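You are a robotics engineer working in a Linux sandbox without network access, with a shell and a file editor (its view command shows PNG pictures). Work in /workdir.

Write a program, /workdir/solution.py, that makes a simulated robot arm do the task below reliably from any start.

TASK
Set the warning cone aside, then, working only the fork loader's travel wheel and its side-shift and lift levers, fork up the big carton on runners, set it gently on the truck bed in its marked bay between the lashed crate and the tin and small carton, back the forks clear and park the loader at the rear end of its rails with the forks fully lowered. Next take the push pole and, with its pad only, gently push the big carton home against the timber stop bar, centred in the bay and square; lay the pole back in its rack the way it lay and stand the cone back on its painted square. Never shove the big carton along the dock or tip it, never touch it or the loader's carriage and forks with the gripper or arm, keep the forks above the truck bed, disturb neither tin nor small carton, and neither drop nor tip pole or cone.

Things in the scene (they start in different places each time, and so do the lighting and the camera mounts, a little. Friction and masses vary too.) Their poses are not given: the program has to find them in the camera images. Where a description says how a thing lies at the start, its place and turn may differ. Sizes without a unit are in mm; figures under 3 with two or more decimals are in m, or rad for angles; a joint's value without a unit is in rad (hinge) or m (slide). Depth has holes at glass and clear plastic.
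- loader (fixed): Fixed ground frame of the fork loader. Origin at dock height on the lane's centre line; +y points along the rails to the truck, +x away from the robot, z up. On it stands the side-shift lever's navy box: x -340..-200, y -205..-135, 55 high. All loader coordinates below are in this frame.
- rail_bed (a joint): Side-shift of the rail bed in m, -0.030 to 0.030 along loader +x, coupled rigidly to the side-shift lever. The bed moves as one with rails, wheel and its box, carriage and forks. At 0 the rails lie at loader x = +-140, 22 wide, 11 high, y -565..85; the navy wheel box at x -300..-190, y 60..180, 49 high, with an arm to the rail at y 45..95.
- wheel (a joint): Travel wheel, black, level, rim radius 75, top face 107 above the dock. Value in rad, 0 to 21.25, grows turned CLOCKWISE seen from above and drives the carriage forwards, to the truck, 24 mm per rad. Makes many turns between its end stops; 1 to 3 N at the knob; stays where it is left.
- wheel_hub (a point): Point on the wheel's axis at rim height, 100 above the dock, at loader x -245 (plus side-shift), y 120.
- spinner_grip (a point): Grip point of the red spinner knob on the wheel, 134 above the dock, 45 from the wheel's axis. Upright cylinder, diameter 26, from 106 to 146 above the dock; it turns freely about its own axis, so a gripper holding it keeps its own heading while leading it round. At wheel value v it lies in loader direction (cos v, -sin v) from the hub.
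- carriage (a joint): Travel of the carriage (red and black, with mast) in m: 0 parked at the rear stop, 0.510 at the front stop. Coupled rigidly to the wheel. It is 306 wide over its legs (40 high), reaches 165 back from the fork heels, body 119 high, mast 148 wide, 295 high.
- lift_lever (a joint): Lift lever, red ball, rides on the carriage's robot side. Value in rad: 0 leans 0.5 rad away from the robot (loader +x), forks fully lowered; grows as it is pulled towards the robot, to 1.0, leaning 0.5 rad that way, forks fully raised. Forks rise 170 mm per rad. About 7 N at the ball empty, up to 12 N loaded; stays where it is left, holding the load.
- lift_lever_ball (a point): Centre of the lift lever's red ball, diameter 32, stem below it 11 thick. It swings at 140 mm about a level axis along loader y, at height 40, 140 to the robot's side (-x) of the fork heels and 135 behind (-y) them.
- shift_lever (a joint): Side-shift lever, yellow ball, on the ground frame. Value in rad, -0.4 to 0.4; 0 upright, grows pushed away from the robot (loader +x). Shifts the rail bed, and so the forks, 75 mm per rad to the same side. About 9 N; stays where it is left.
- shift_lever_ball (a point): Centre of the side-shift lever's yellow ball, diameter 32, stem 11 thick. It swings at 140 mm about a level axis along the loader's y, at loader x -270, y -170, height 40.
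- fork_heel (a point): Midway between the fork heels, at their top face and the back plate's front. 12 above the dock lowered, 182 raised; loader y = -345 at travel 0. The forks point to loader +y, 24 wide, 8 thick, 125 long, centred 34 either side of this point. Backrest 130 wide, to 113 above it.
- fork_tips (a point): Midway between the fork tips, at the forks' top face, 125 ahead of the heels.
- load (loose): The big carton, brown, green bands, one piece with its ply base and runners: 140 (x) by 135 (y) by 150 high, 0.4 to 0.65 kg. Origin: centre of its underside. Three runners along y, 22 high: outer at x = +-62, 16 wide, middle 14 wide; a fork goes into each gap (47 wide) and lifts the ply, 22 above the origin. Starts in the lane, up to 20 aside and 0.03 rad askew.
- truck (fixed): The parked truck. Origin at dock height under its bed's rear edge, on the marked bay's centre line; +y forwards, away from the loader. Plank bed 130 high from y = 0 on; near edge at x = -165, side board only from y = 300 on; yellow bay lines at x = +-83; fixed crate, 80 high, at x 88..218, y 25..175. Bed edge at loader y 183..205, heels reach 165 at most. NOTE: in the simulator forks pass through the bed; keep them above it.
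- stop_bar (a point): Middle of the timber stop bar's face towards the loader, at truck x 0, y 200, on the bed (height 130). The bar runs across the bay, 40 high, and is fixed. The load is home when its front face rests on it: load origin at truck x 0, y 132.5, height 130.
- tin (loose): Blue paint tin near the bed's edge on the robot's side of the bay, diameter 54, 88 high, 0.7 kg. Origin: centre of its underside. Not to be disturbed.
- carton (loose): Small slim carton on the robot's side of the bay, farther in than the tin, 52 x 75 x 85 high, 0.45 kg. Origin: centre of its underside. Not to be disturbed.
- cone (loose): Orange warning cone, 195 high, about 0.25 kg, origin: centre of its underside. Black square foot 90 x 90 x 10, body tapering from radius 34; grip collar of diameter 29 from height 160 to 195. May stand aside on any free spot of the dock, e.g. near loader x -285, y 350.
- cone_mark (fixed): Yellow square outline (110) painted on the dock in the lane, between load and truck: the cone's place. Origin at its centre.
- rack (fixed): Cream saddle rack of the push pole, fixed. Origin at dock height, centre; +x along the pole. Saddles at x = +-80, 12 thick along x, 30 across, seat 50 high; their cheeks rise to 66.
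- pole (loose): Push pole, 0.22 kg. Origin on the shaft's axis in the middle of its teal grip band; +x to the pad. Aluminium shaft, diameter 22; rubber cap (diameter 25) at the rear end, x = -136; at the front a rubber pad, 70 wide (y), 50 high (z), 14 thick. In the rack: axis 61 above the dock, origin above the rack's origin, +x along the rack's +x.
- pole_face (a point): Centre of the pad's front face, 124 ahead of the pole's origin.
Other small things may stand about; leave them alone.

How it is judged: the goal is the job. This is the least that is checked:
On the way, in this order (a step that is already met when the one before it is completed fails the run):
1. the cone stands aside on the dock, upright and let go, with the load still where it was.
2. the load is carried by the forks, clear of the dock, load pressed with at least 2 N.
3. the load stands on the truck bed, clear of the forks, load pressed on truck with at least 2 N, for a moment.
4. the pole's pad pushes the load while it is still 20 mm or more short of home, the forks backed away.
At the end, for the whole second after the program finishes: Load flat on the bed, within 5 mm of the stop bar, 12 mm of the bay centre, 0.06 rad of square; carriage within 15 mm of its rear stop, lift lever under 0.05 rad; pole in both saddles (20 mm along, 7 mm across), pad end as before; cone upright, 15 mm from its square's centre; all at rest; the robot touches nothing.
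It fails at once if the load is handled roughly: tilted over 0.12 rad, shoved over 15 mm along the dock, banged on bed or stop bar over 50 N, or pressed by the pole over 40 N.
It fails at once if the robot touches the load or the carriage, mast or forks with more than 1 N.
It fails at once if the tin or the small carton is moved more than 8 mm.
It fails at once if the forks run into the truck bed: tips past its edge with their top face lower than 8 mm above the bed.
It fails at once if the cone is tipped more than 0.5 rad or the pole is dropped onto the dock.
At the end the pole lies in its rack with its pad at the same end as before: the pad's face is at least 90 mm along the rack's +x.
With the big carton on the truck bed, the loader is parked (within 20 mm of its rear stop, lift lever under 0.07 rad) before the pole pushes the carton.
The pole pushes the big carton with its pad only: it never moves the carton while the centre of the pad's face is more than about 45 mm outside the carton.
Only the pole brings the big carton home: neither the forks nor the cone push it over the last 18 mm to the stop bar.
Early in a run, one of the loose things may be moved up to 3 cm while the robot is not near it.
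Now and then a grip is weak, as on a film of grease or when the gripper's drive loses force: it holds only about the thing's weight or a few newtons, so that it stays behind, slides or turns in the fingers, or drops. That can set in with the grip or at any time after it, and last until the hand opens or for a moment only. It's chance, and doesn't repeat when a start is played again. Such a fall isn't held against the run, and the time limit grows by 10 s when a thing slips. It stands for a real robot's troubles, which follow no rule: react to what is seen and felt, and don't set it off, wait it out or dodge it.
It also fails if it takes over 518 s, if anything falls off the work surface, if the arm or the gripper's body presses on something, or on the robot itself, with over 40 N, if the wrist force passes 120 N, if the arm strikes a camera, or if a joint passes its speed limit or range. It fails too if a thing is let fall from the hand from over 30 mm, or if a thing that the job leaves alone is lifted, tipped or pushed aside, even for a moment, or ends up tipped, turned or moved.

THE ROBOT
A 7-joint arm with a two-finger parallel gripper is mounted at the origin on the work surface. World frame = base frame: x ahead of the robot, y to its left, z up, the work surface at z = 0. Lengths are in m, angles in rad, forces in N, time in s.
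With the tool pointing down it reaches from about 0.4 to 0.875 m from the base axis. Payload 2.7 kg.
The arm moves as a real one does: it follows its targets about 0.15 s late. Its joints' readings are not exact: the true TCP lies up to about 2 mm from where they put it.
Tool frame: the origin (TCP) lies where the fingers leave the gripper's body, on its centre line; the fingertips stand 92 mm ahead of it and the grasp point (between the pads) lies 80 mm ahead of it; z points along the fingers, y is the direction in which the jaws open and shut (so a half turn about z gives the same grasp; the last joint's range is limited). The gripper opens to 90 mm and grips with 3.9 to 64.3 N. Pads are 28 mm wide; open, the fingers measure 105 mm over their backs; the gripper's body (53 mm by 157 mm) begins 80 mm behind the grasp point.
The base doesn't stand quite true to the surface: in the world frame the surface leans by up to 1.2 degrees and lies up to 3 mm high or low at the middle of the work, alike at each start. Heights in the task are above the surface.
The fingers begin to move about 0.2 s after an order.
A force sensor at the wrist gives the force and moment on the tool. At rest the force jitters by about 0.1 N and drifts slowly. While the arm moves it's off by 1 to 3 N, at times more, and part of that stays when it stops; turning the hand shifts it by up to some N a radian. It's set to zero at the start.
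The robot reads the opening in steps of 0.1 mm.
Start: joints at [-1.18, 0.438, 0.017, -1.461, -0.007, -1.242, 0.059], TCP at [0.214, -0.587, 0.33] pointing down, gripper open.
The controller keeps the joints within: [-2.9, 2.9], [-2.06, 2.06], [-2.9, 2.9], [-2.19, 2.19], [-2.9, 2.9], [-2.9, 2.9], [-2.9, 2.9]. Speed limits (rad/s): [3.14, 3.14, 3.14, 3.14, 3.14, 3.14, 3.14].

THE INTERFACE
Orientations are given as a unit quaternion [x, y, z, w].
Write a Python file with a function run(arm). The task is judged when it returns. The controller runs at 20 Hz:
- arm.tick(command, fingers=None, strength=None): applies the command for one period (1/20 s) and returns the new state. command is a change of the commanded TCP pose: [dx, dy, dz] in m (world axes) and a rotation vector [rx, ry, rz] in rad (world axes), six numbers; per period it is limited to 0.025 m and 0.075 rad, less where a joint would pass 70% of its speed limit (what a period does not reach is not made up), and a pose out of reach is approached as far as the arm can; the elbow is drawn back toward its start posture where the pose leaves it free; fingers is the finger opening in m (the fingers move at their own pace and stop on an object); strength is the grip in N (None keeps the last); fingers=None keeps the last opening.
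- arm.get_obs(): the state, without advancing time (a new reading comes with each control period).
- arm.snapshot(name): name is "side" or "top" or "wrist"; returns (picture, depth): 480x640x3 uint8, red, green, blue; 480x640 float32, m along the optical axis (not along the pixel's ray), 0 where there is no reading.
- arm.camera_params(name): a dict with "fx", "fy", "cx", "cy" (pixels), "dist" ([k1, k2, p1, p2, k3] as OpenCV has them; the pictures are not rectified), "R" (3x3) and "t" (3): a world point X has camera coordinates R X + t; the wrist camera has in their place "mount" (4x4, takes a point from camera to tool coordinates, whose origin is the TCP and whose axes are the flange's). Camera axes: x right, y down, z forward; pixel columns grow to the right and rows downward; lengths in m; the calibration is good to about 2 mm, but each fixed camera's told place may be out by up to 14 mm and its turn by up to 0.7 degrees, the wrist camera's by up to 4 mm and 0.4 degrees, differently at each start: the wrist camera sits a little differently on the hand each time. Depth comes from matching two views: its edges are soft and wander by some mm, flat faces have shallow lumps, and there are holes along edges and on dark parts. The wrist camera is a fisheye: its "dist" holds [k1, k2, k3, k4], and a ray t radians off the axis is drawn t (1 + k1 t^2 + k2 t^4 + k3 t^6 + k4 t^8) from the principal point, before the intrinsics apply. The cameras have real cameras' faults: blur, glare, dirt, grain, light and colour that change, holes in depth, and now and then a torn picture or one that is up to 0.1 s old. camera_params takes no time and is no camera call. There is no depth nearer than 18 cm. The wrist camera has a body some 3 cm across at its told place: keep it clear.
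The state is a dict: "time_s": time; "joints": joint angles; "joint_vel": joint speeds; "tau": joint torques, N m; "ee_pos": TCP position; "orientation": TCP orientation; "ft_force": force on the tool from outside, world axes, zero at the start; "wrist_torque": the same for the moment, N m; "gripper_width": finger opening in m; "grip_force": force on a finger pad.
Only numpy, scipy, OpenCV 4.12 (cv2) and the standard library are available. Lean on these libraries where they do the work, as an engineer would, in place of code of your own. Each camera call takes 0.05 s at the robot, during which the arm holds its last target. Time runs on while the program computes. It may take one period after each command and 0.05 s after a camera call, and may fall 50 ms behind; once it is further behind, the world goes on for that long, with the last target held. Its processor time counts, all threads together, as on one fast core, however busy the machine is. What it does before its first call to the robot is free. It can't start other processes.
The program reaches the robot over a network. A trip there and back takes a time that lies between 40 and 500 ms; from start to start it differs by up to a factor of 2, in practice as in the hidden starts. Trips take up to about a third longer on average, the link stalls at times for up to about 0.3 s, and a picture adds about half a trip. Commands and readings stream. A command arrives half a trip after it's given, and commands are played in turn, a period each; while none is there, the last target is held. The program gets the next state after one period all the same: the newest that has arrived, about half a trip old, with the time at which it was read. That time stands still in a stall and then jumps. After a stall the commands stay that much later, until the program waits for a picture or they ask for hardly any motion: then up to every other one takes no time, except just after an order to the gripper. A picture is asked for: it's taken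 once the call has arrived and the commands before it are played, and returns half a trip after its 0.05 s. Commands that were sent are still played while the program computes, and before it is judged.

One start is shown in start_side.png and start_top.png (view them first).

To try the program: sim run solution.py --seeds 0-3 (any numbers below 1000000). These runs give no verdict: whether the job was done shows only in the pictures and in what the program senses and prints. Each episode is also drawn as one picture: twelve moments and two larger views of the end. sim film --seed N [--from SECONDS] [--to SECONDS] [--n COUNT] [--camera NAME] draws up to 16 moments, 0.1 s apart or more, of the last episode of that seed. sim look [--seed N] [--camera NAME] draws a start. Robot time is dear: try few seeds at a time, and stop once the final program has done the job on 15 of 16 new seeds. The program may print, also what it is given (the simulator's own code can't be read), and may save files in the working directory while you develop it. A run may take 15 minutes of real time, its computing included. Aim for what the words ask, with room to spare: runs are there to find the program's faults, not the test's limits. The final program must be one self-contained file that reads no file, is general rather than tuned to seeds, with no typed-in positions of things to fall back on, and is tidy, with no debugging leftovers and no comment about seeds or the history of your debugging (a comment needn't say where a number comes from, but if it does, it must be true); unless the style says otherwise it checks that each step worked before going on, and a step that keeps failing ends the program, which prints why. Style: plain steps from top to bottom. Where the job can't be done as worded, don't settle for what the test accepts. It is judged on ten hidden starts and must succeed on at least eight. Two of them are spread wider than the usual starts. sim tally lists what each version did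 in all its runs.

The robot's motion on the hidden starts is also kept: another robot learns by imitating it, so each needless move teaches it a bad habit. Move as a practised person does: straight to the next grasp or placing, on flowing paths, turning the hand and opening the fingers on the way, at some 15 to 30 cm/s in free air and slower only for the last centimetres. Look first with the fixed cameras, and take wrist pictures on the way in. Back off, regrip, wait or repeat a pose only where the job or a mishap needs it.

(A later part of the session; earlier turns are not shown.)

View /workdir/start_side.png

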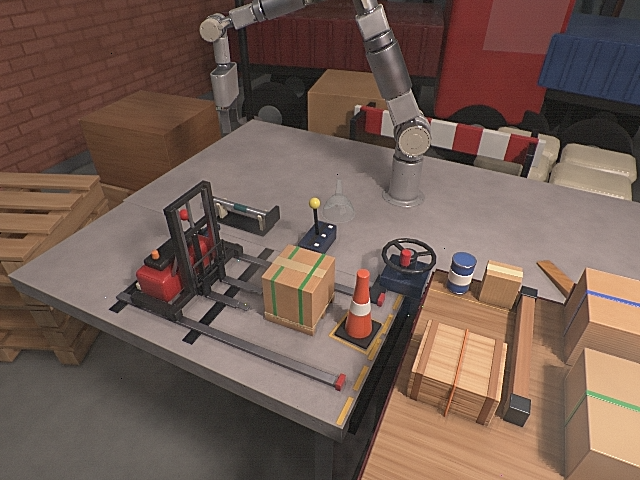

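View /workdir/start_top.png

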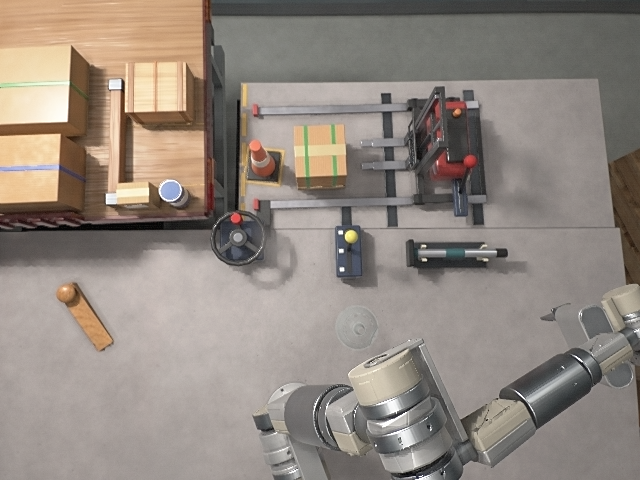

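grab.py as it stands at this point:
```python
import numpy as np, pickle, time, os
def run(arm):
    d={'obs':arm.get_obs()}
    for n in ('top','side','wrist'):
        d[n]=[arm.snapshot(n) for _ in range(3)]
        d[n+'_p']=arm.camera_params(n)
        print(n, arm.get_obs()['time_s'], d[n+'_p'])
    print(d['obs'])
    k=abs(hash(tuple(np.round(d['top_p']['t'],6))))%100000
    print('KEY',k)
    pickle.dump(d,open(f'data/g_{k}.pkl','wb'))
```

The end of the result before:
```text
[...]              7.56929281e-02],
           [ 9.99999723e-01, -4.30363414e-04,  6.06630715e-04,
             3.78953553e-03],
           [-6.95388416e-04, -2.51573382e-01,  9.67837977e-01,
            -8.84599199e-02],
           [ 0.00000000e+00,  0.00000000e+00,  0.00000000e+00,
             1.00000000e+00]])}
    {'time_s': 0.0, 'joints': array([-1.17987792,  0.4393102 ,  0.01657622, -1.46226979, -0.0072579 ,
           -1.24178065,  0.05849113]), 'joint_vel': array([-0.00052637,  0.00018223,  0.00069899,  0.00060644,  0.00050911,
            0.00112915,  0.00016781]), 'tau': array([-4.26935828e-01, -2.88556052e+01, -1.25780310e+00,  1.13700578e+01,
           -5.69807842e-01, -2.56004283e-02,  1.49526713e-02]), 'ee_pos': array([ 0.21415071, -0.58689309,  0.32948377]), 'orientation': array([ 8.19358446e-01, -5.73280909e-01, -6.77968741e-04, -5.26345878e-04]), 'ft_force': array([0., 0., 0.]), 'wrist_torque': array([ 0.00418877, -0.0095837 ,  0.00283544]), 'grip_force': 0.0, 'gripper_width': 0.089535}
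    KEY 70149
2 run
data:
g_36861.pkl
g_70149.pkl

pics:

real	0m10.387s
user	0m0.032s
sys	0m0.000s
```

```bash
cd /workdir; mv data/g_36861.pkl data/s0.pkl; mv data/g_70149.pkl data/s1.pkl
cat > grab.py <<'E'
import numpy as np, pickle
def run(arm):
    d={'obs':arm.get_obs()}
    for n in ('top','side','wrist'):
        d[n]=[arm.snapshot(n) for _ in range(1 if n=='wrist' else 2)]
        d[n+'_p']=arm.camera_params(n)
    k=abs(hash(tuple(np.round(d['top_p']['t'],6))))%100000
    print('KEY',k)
    pickle.dump(d,open(f'data/g_{k}.pkl','wb'))
E
sim run grab.py --seeds 2-13 > o.txt; awk '/^seed/{s=$2; sub(":","",s)} /KEY/{print "mv data/g_"$2".pkl data/s"s".pkl"}' o.txt | sh; ls data pics; tail -5 o.txt
cat > mont.py <<'E'
import pickle,cv2,numpy as np
for c in ('top','side'):
    ims=[pickle.load(open(f'data/s{i}.pkl','rb'))[c][0][0][...,::-1] for i in range(12)]
    cv2.imwrite(f'pics/m_{c}.png',np.vstack([np.hstack(ims[i*3:i*3+3]) for i in range(4)]))
E
python3 mont.py
```

View /workdir/pics/m_top.png

View /workdir/pics/m_side.png

```text
data:
s0.pkl
s1.pkl
s10.pkl
s11.pkl
s12.pkl
s13.pkl
s2.pkl
s3.pkl
s4.pkl
s5.pkl
s6.pkl
s7.pkl
s8.pkl
s9.pkl

pics:
seed 13: ran (4.61 s)
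  peaks (forces smoothed over 0.04 s; joint_speed as a share of its limit): {'wrist_N': 0.03, 'joint_speed': 0.0}
  printed:
    KEY 41599
12 run
```

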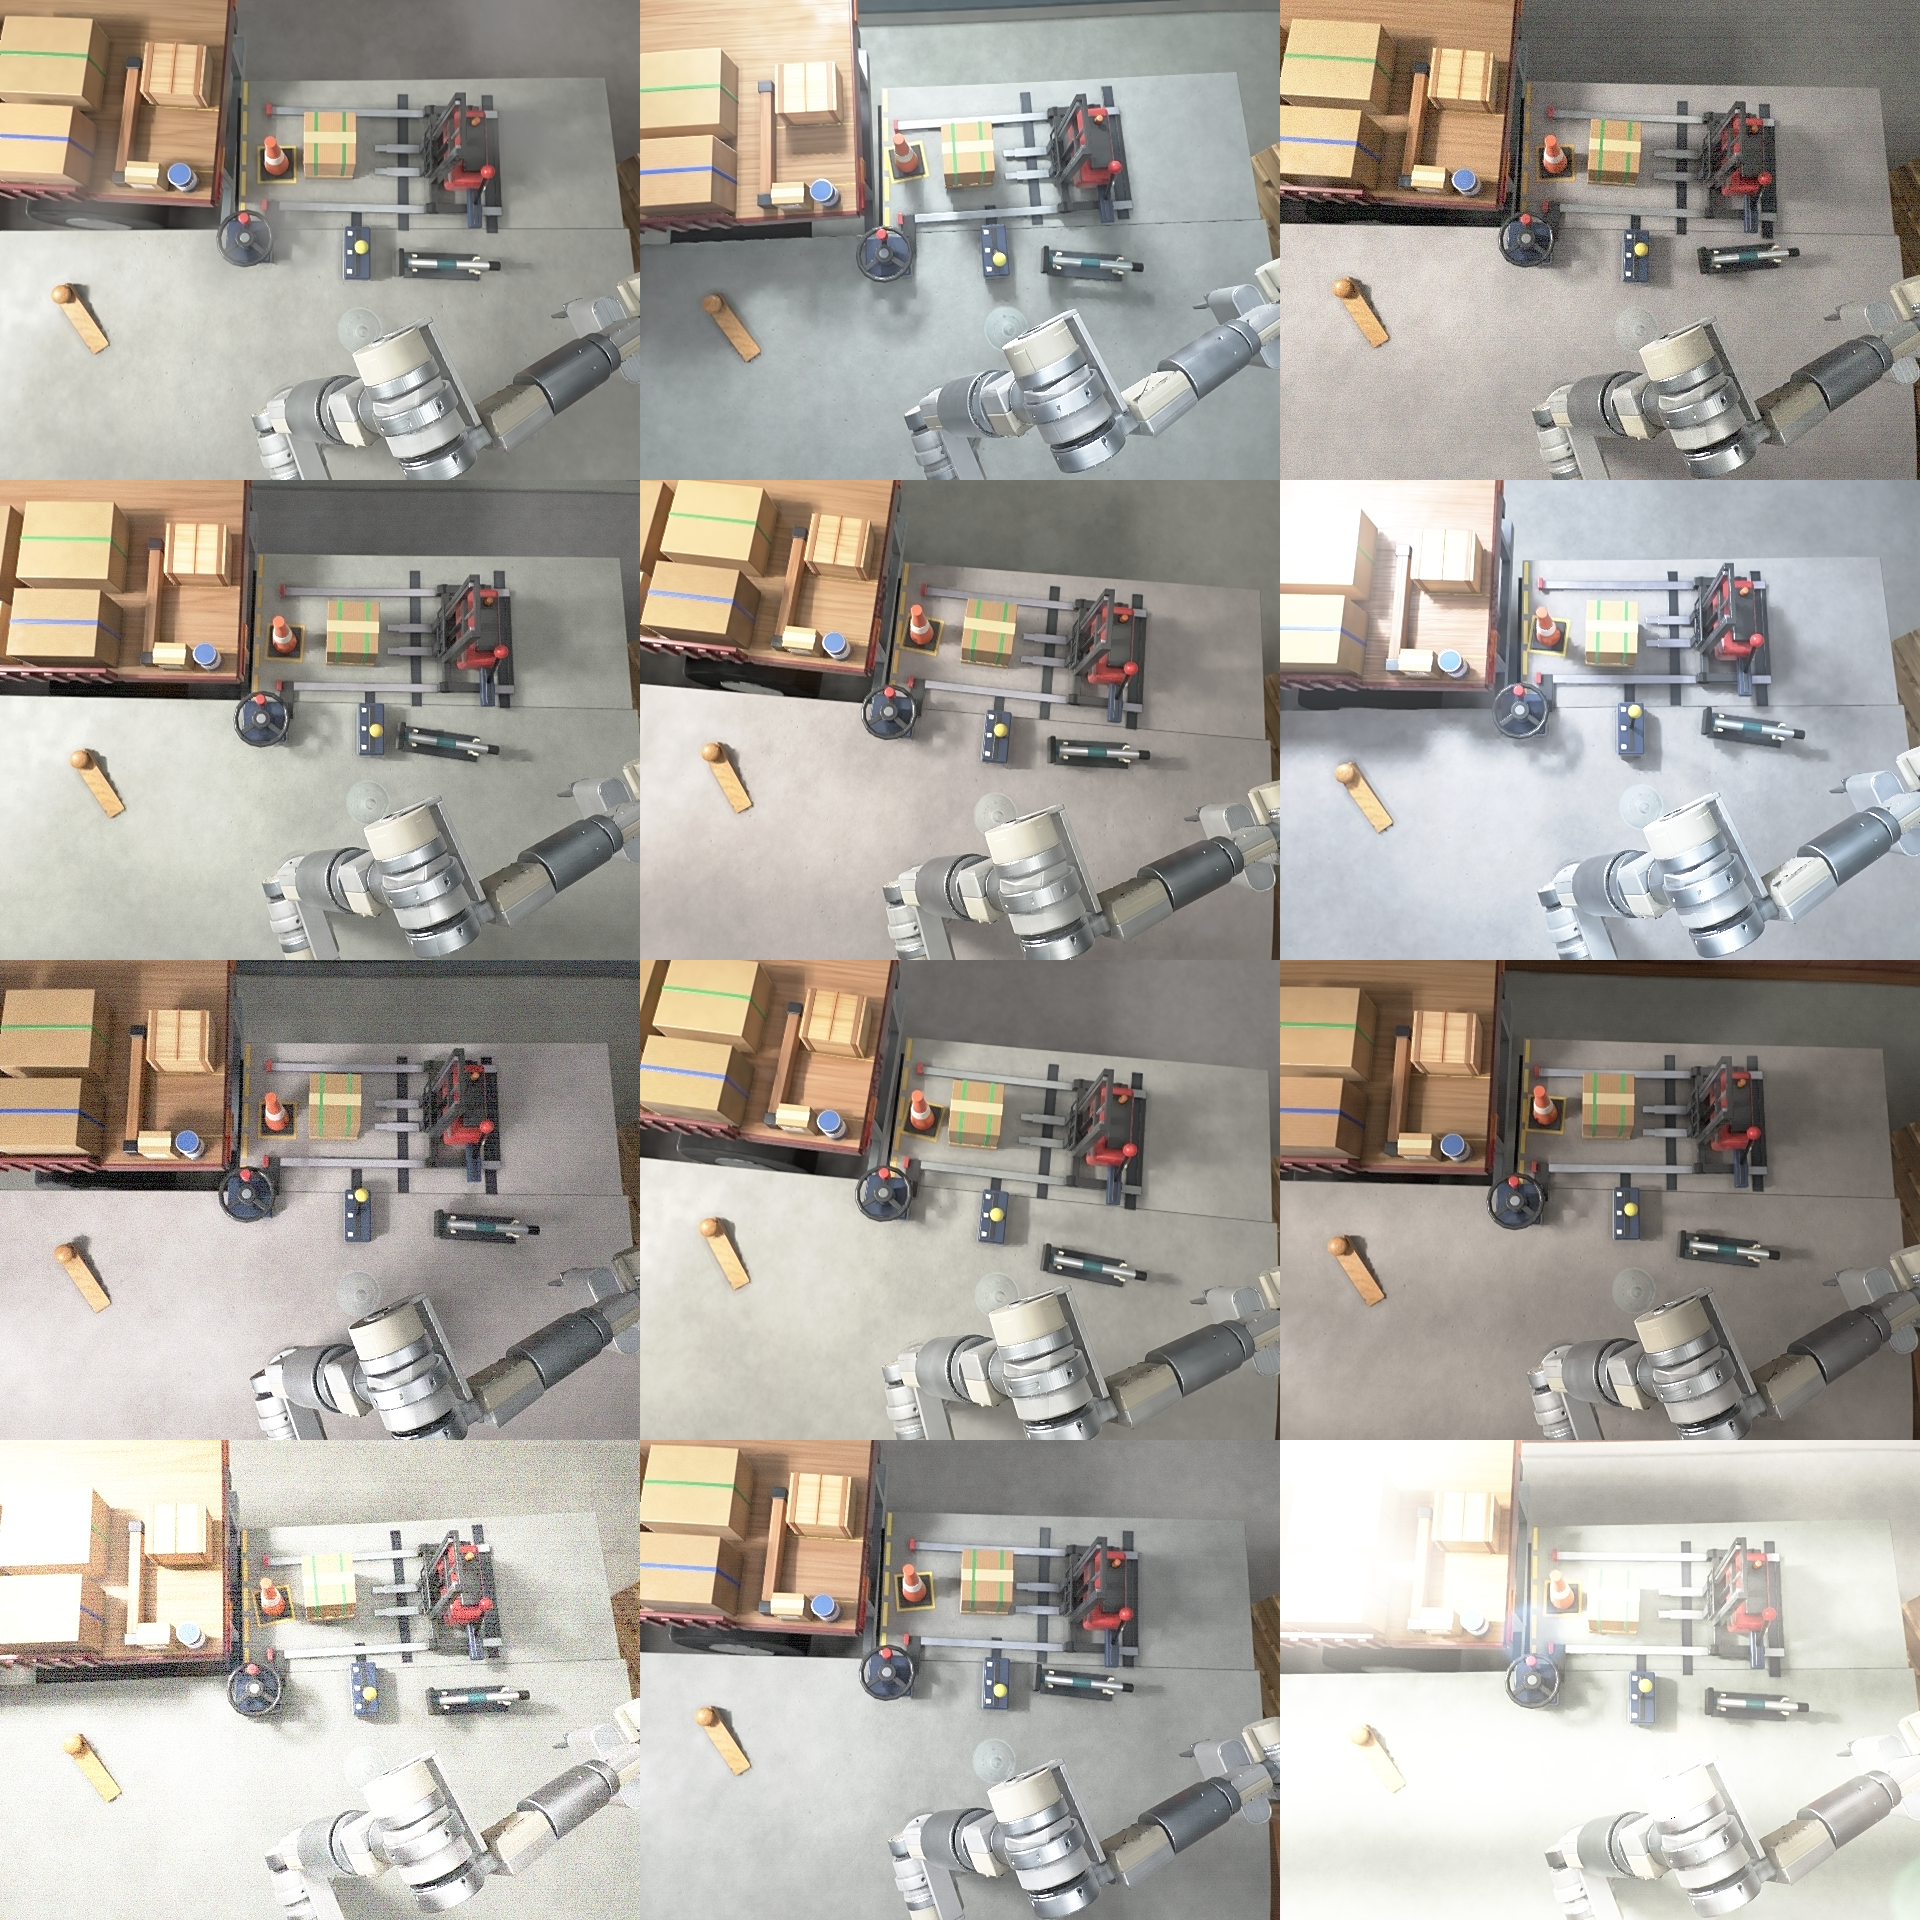

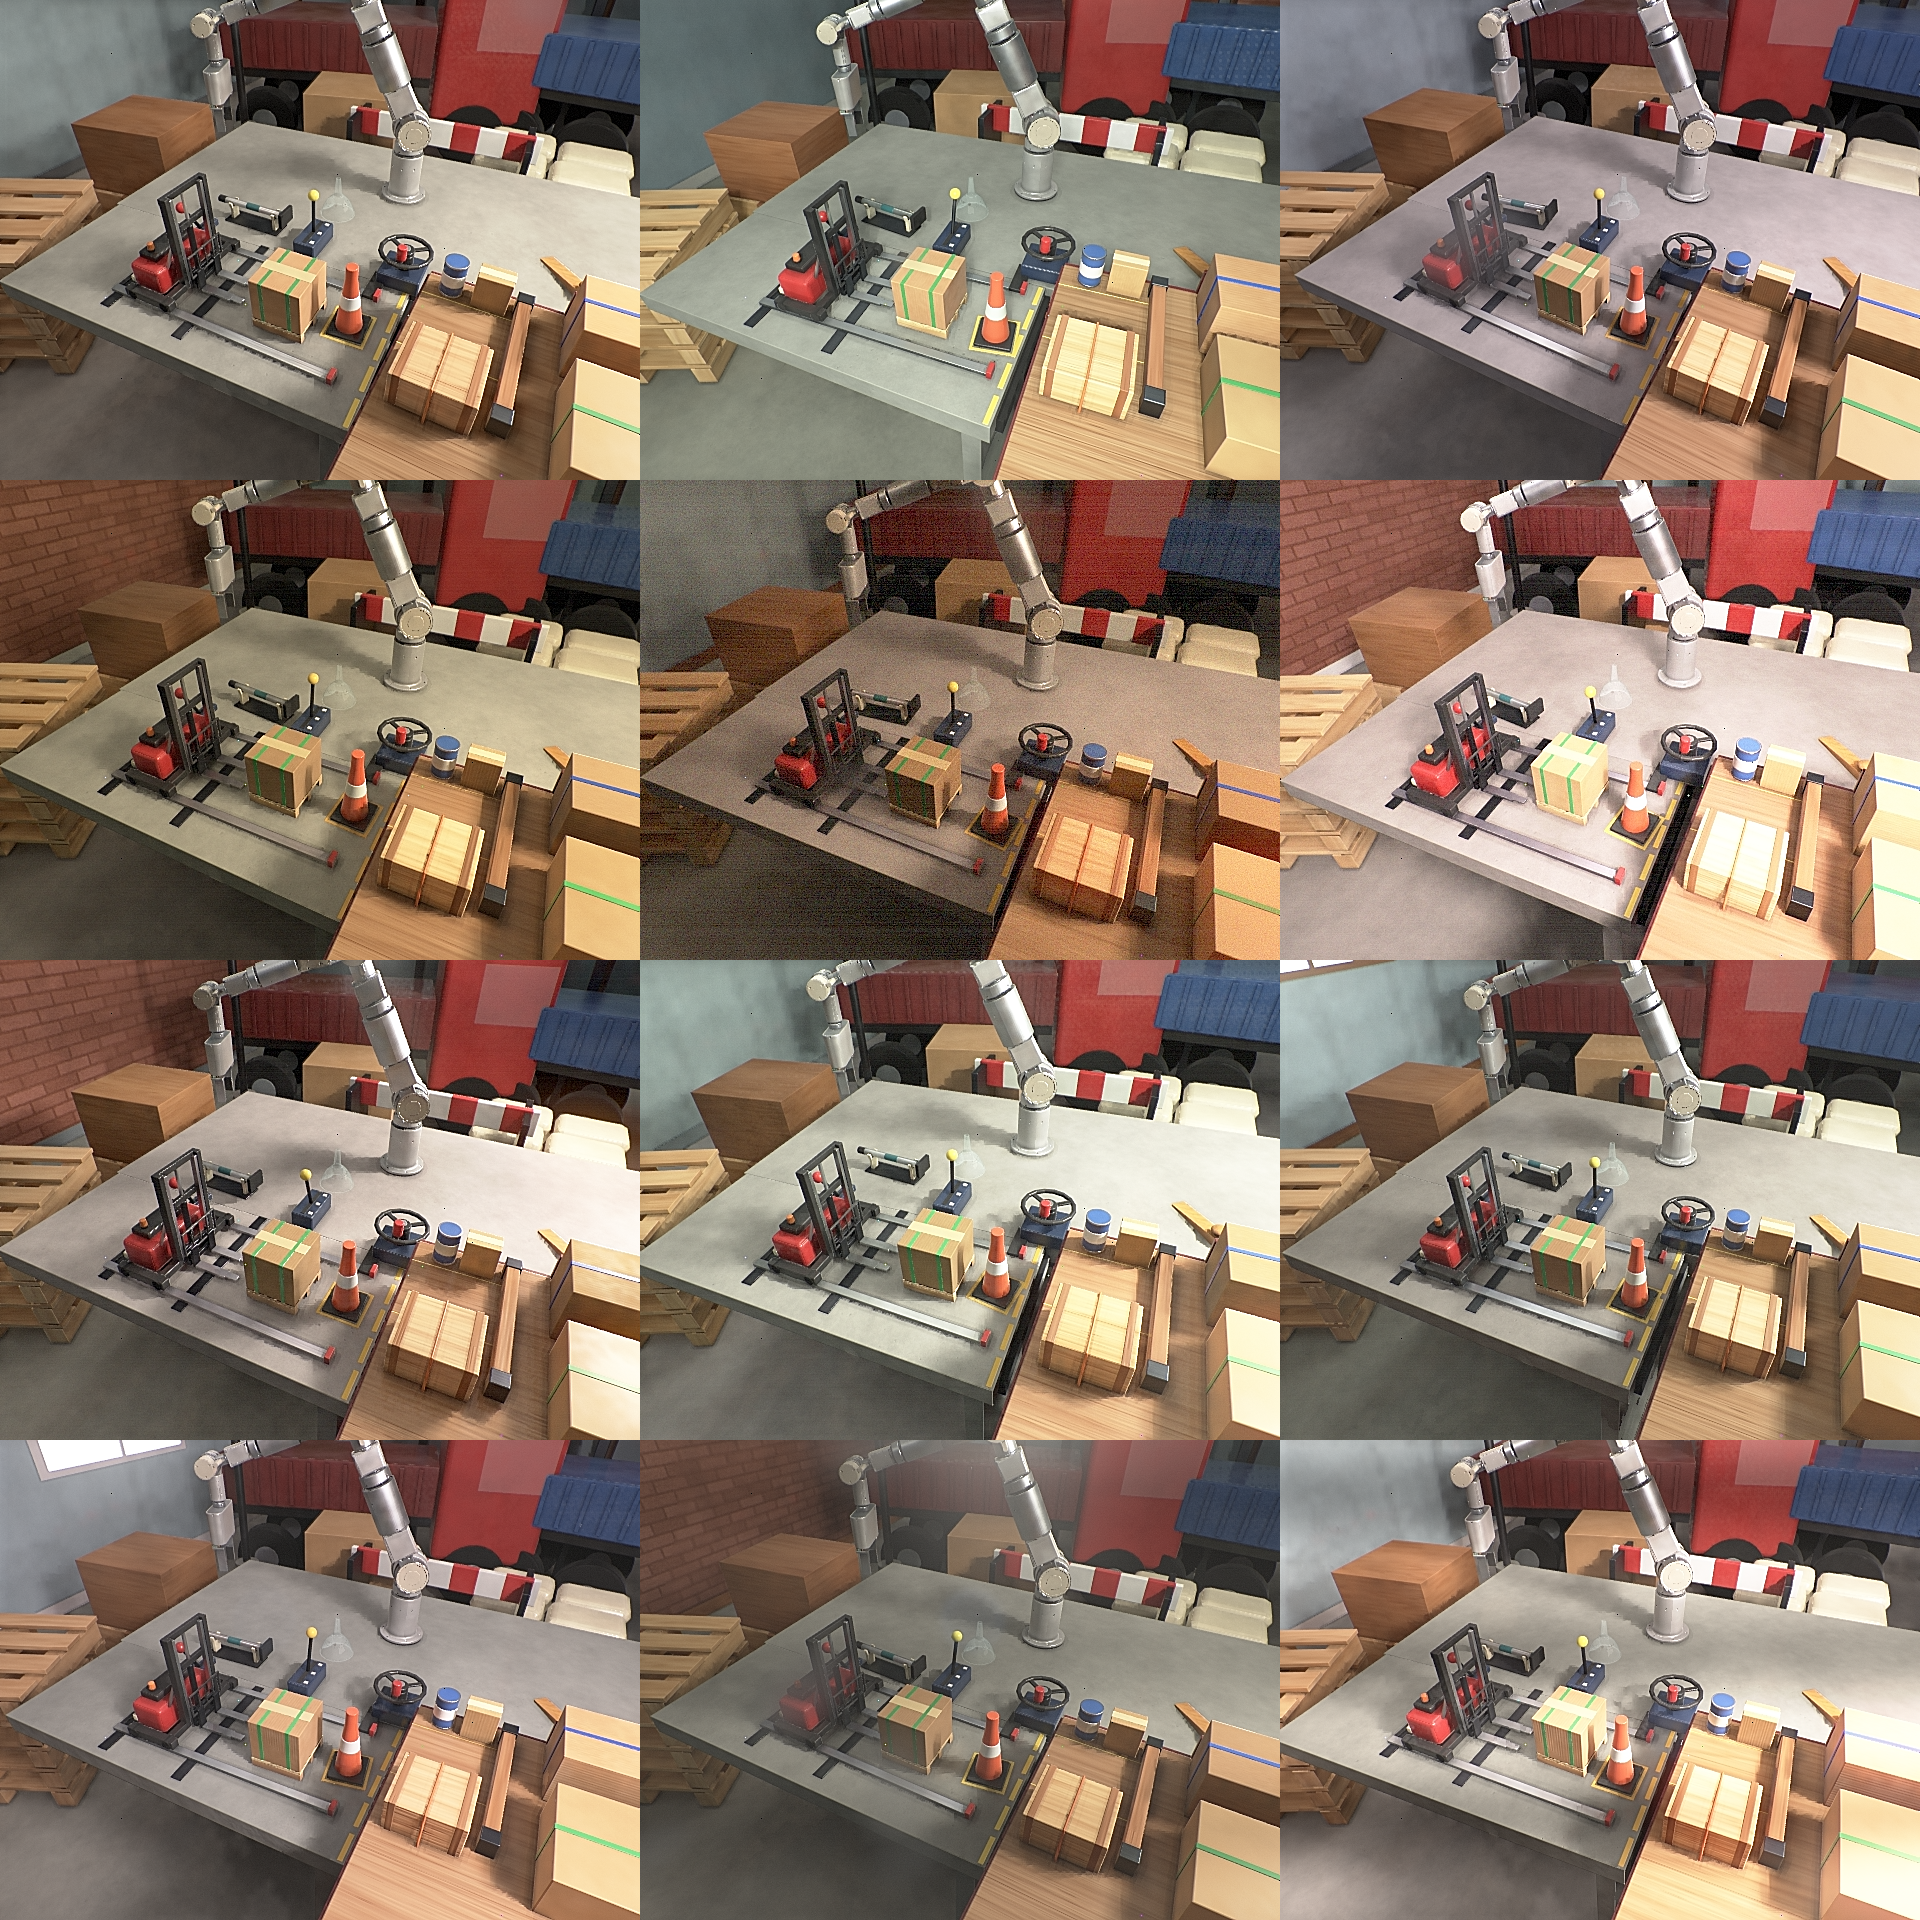

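```bash
cd /workdir; cat > v.py <<'E'
import pickle,cv2,numpy as np
from scipy.spatial.transform import Rotation as Rot
def rays(p):
    K=np.array([[p['fx'],0,p['cx']],[0,p['fy'],p['cy']],[0,0,1]])
    uv=np.stack(np.meshgrid(np.arange(640.),np.arange(480.)),-1).reshape(-1,1,2)
    n=(cv2.fisheye.undistortPoints if 'mount' in p else cv2.undistortPoints)(uv,K,np.array(p['dist']))
    return np.dstack([n.reshape(480,640,2),np.ones((480,640))])
def cloud(dep,p,obs=None):
    c=rays(p)*dep[...,None]
    if 'mount' in p:
        M=p['mount'];R=Rot.from_quat(obs['orientation']).as_matrix()
        X=(c@M[:3,:3].T+M[:3,3])@R.T+obs['ee_pos']
    else: X=(c-p['t'])@p['R']
    X[dep<=0]=np.nan
    return X
def plane(X):
    P=X.reshape(-1,3);P=P[np.isfinite(P[:,0])];P=P[(abs(P[:,2])<.04)&(P[:,0]>.1)&(P[:,0]<.95)&(abs(P[:,1])<.7)]
    A=np.c_[P[:,0]-.55,P[:,1],np.ones(len(P))];m=np.ones(len(P),bool)
    for t in (.02,.01,.006,.005):
        c=np.linalg.lstsq(A[m],P[m,2],rcond=None)[0];r=P[:,2]-A@c;m=abs(r)<t
    return c,r[m].std()
def col(z,a,b):
    im=cv2.applyColorMap((np.clip((np.nan_to_num(z)-a)/(b-a),0,1)*255).astype(np.uint8),cv2.COLORMAP_TURBO);im[~np.isfinite(z)]=0;return im
if __name__=='__main__':
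  for s in range(14):
    d=pickle.load(open(f'data/s{s}.pkl','rb'))
    o=[]
    for c in ('top','side','wrist'):
        X=cloud(d[c][0][1],d[c+'_p'],d['obs']);k,sd=plane(X);o.append((np.round(k*1000,1),round(sd*1000,1)))
        if s==0:
            z=X[...,2]-(X[...,0]-.55)*k[0]-X[...,1]*k[1]-k[2]
            ims=[d[c][0][0][...,::-1],col(z,-.02,.3),col(z,-.015,.015),col(d[c][0][1]-d[c][1][1],-.01,.01)]
            cv2.imwrite(f'pics/d_{c}.png',cv2.resize(np.vstack([np.hstack(ims[:2]),np.hstack(ims[2:])]),None,fx=1.5,fy=1.5,interpolation=0))
            if c!='wrist':print(c,-d[c+'_p']['R'].T@d[c+'_p']['t'])
    print(s,*[f'{a} {b}' for a,b in o])
E
python3 v.py
```

View /workdir/pics/d_top.png

View /workdir/pics/d_side.png

View /workdir/pics/d_wrist.png

```text
top [ 0.2592398  -0.05237114  1.35431068]
side [1.34729419 0.30272019 0.81955925]
0 [16.6 -1.1  5.5] 2.6 [7.5 1.6 1.5] 2.2 [27.   3.3 10.4] 1.2
1 [16.6  7.6 -0.4] 2.6 [13.4 -4.9  3.1] 2.2 [23.2  2.6  8.1] 1.2
2 [24.7 -0.5 12.4] 2.6 [28.5  2.4 -8.8] 2.2 [19.9 -0.2  3.1] 1.3
3 [ 17.4 -10.9   7. ] 2.6 [ 20.7 -14.4   4. ] 2.2 [24.5  2.7 10.2] 1.2
4 [15.7 -2.2 -4.1] 2.6 [11.8  2.3 -0.4] 2.3 [22.8  3.5  4.5] 1.3
5 [19.  -3.  -0.4] 2.6 [20.3  2.1  0.4] 2.2 [21.6  1.4  3.9] 1.3
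6 [ 22.1 -11.5   5.3] 2.6 [27.9 -4.2  0.5] 2.2 [23.9  3.4 11.6] 1.3
7 [28.3 -4.2  4.6] 2.6 [17.2 -2.6  1.3] 2.2 [19.4  4.2  8.8] 1.2
8 [19.8 -4.2 11.3] 2.6 [14.  -9.1  7.3] 2.3 [18.8  0.1  6.6] 1.2
9 [21.2 -4.5  3.4] 2.6 [13.8  6.4 -8.3] 2.3 [23.  -3.9  4.2] 1.3
10 [16.6  6.   4.8] 2.6 [13.1  4.1  8.1] 2.2 [25.9  2.6  5.9] 1.3
11 [12.4 -4.4 -0.1] 2.6 [19.2 -0.8  8.8] 2.3 [16.3 -0.5  1.7] 1.3
12 [25.8  4.2  2.3] 2.6 [17.5 -4.8  8.1] 2.2 [25.2  3.7 12.2] 1.2
13 [29.2 -0.6 15.1] 2.6 [ 8.1 -2.3 17.2] 2.2 [20.7 -2.8  5.9] 1.3
```

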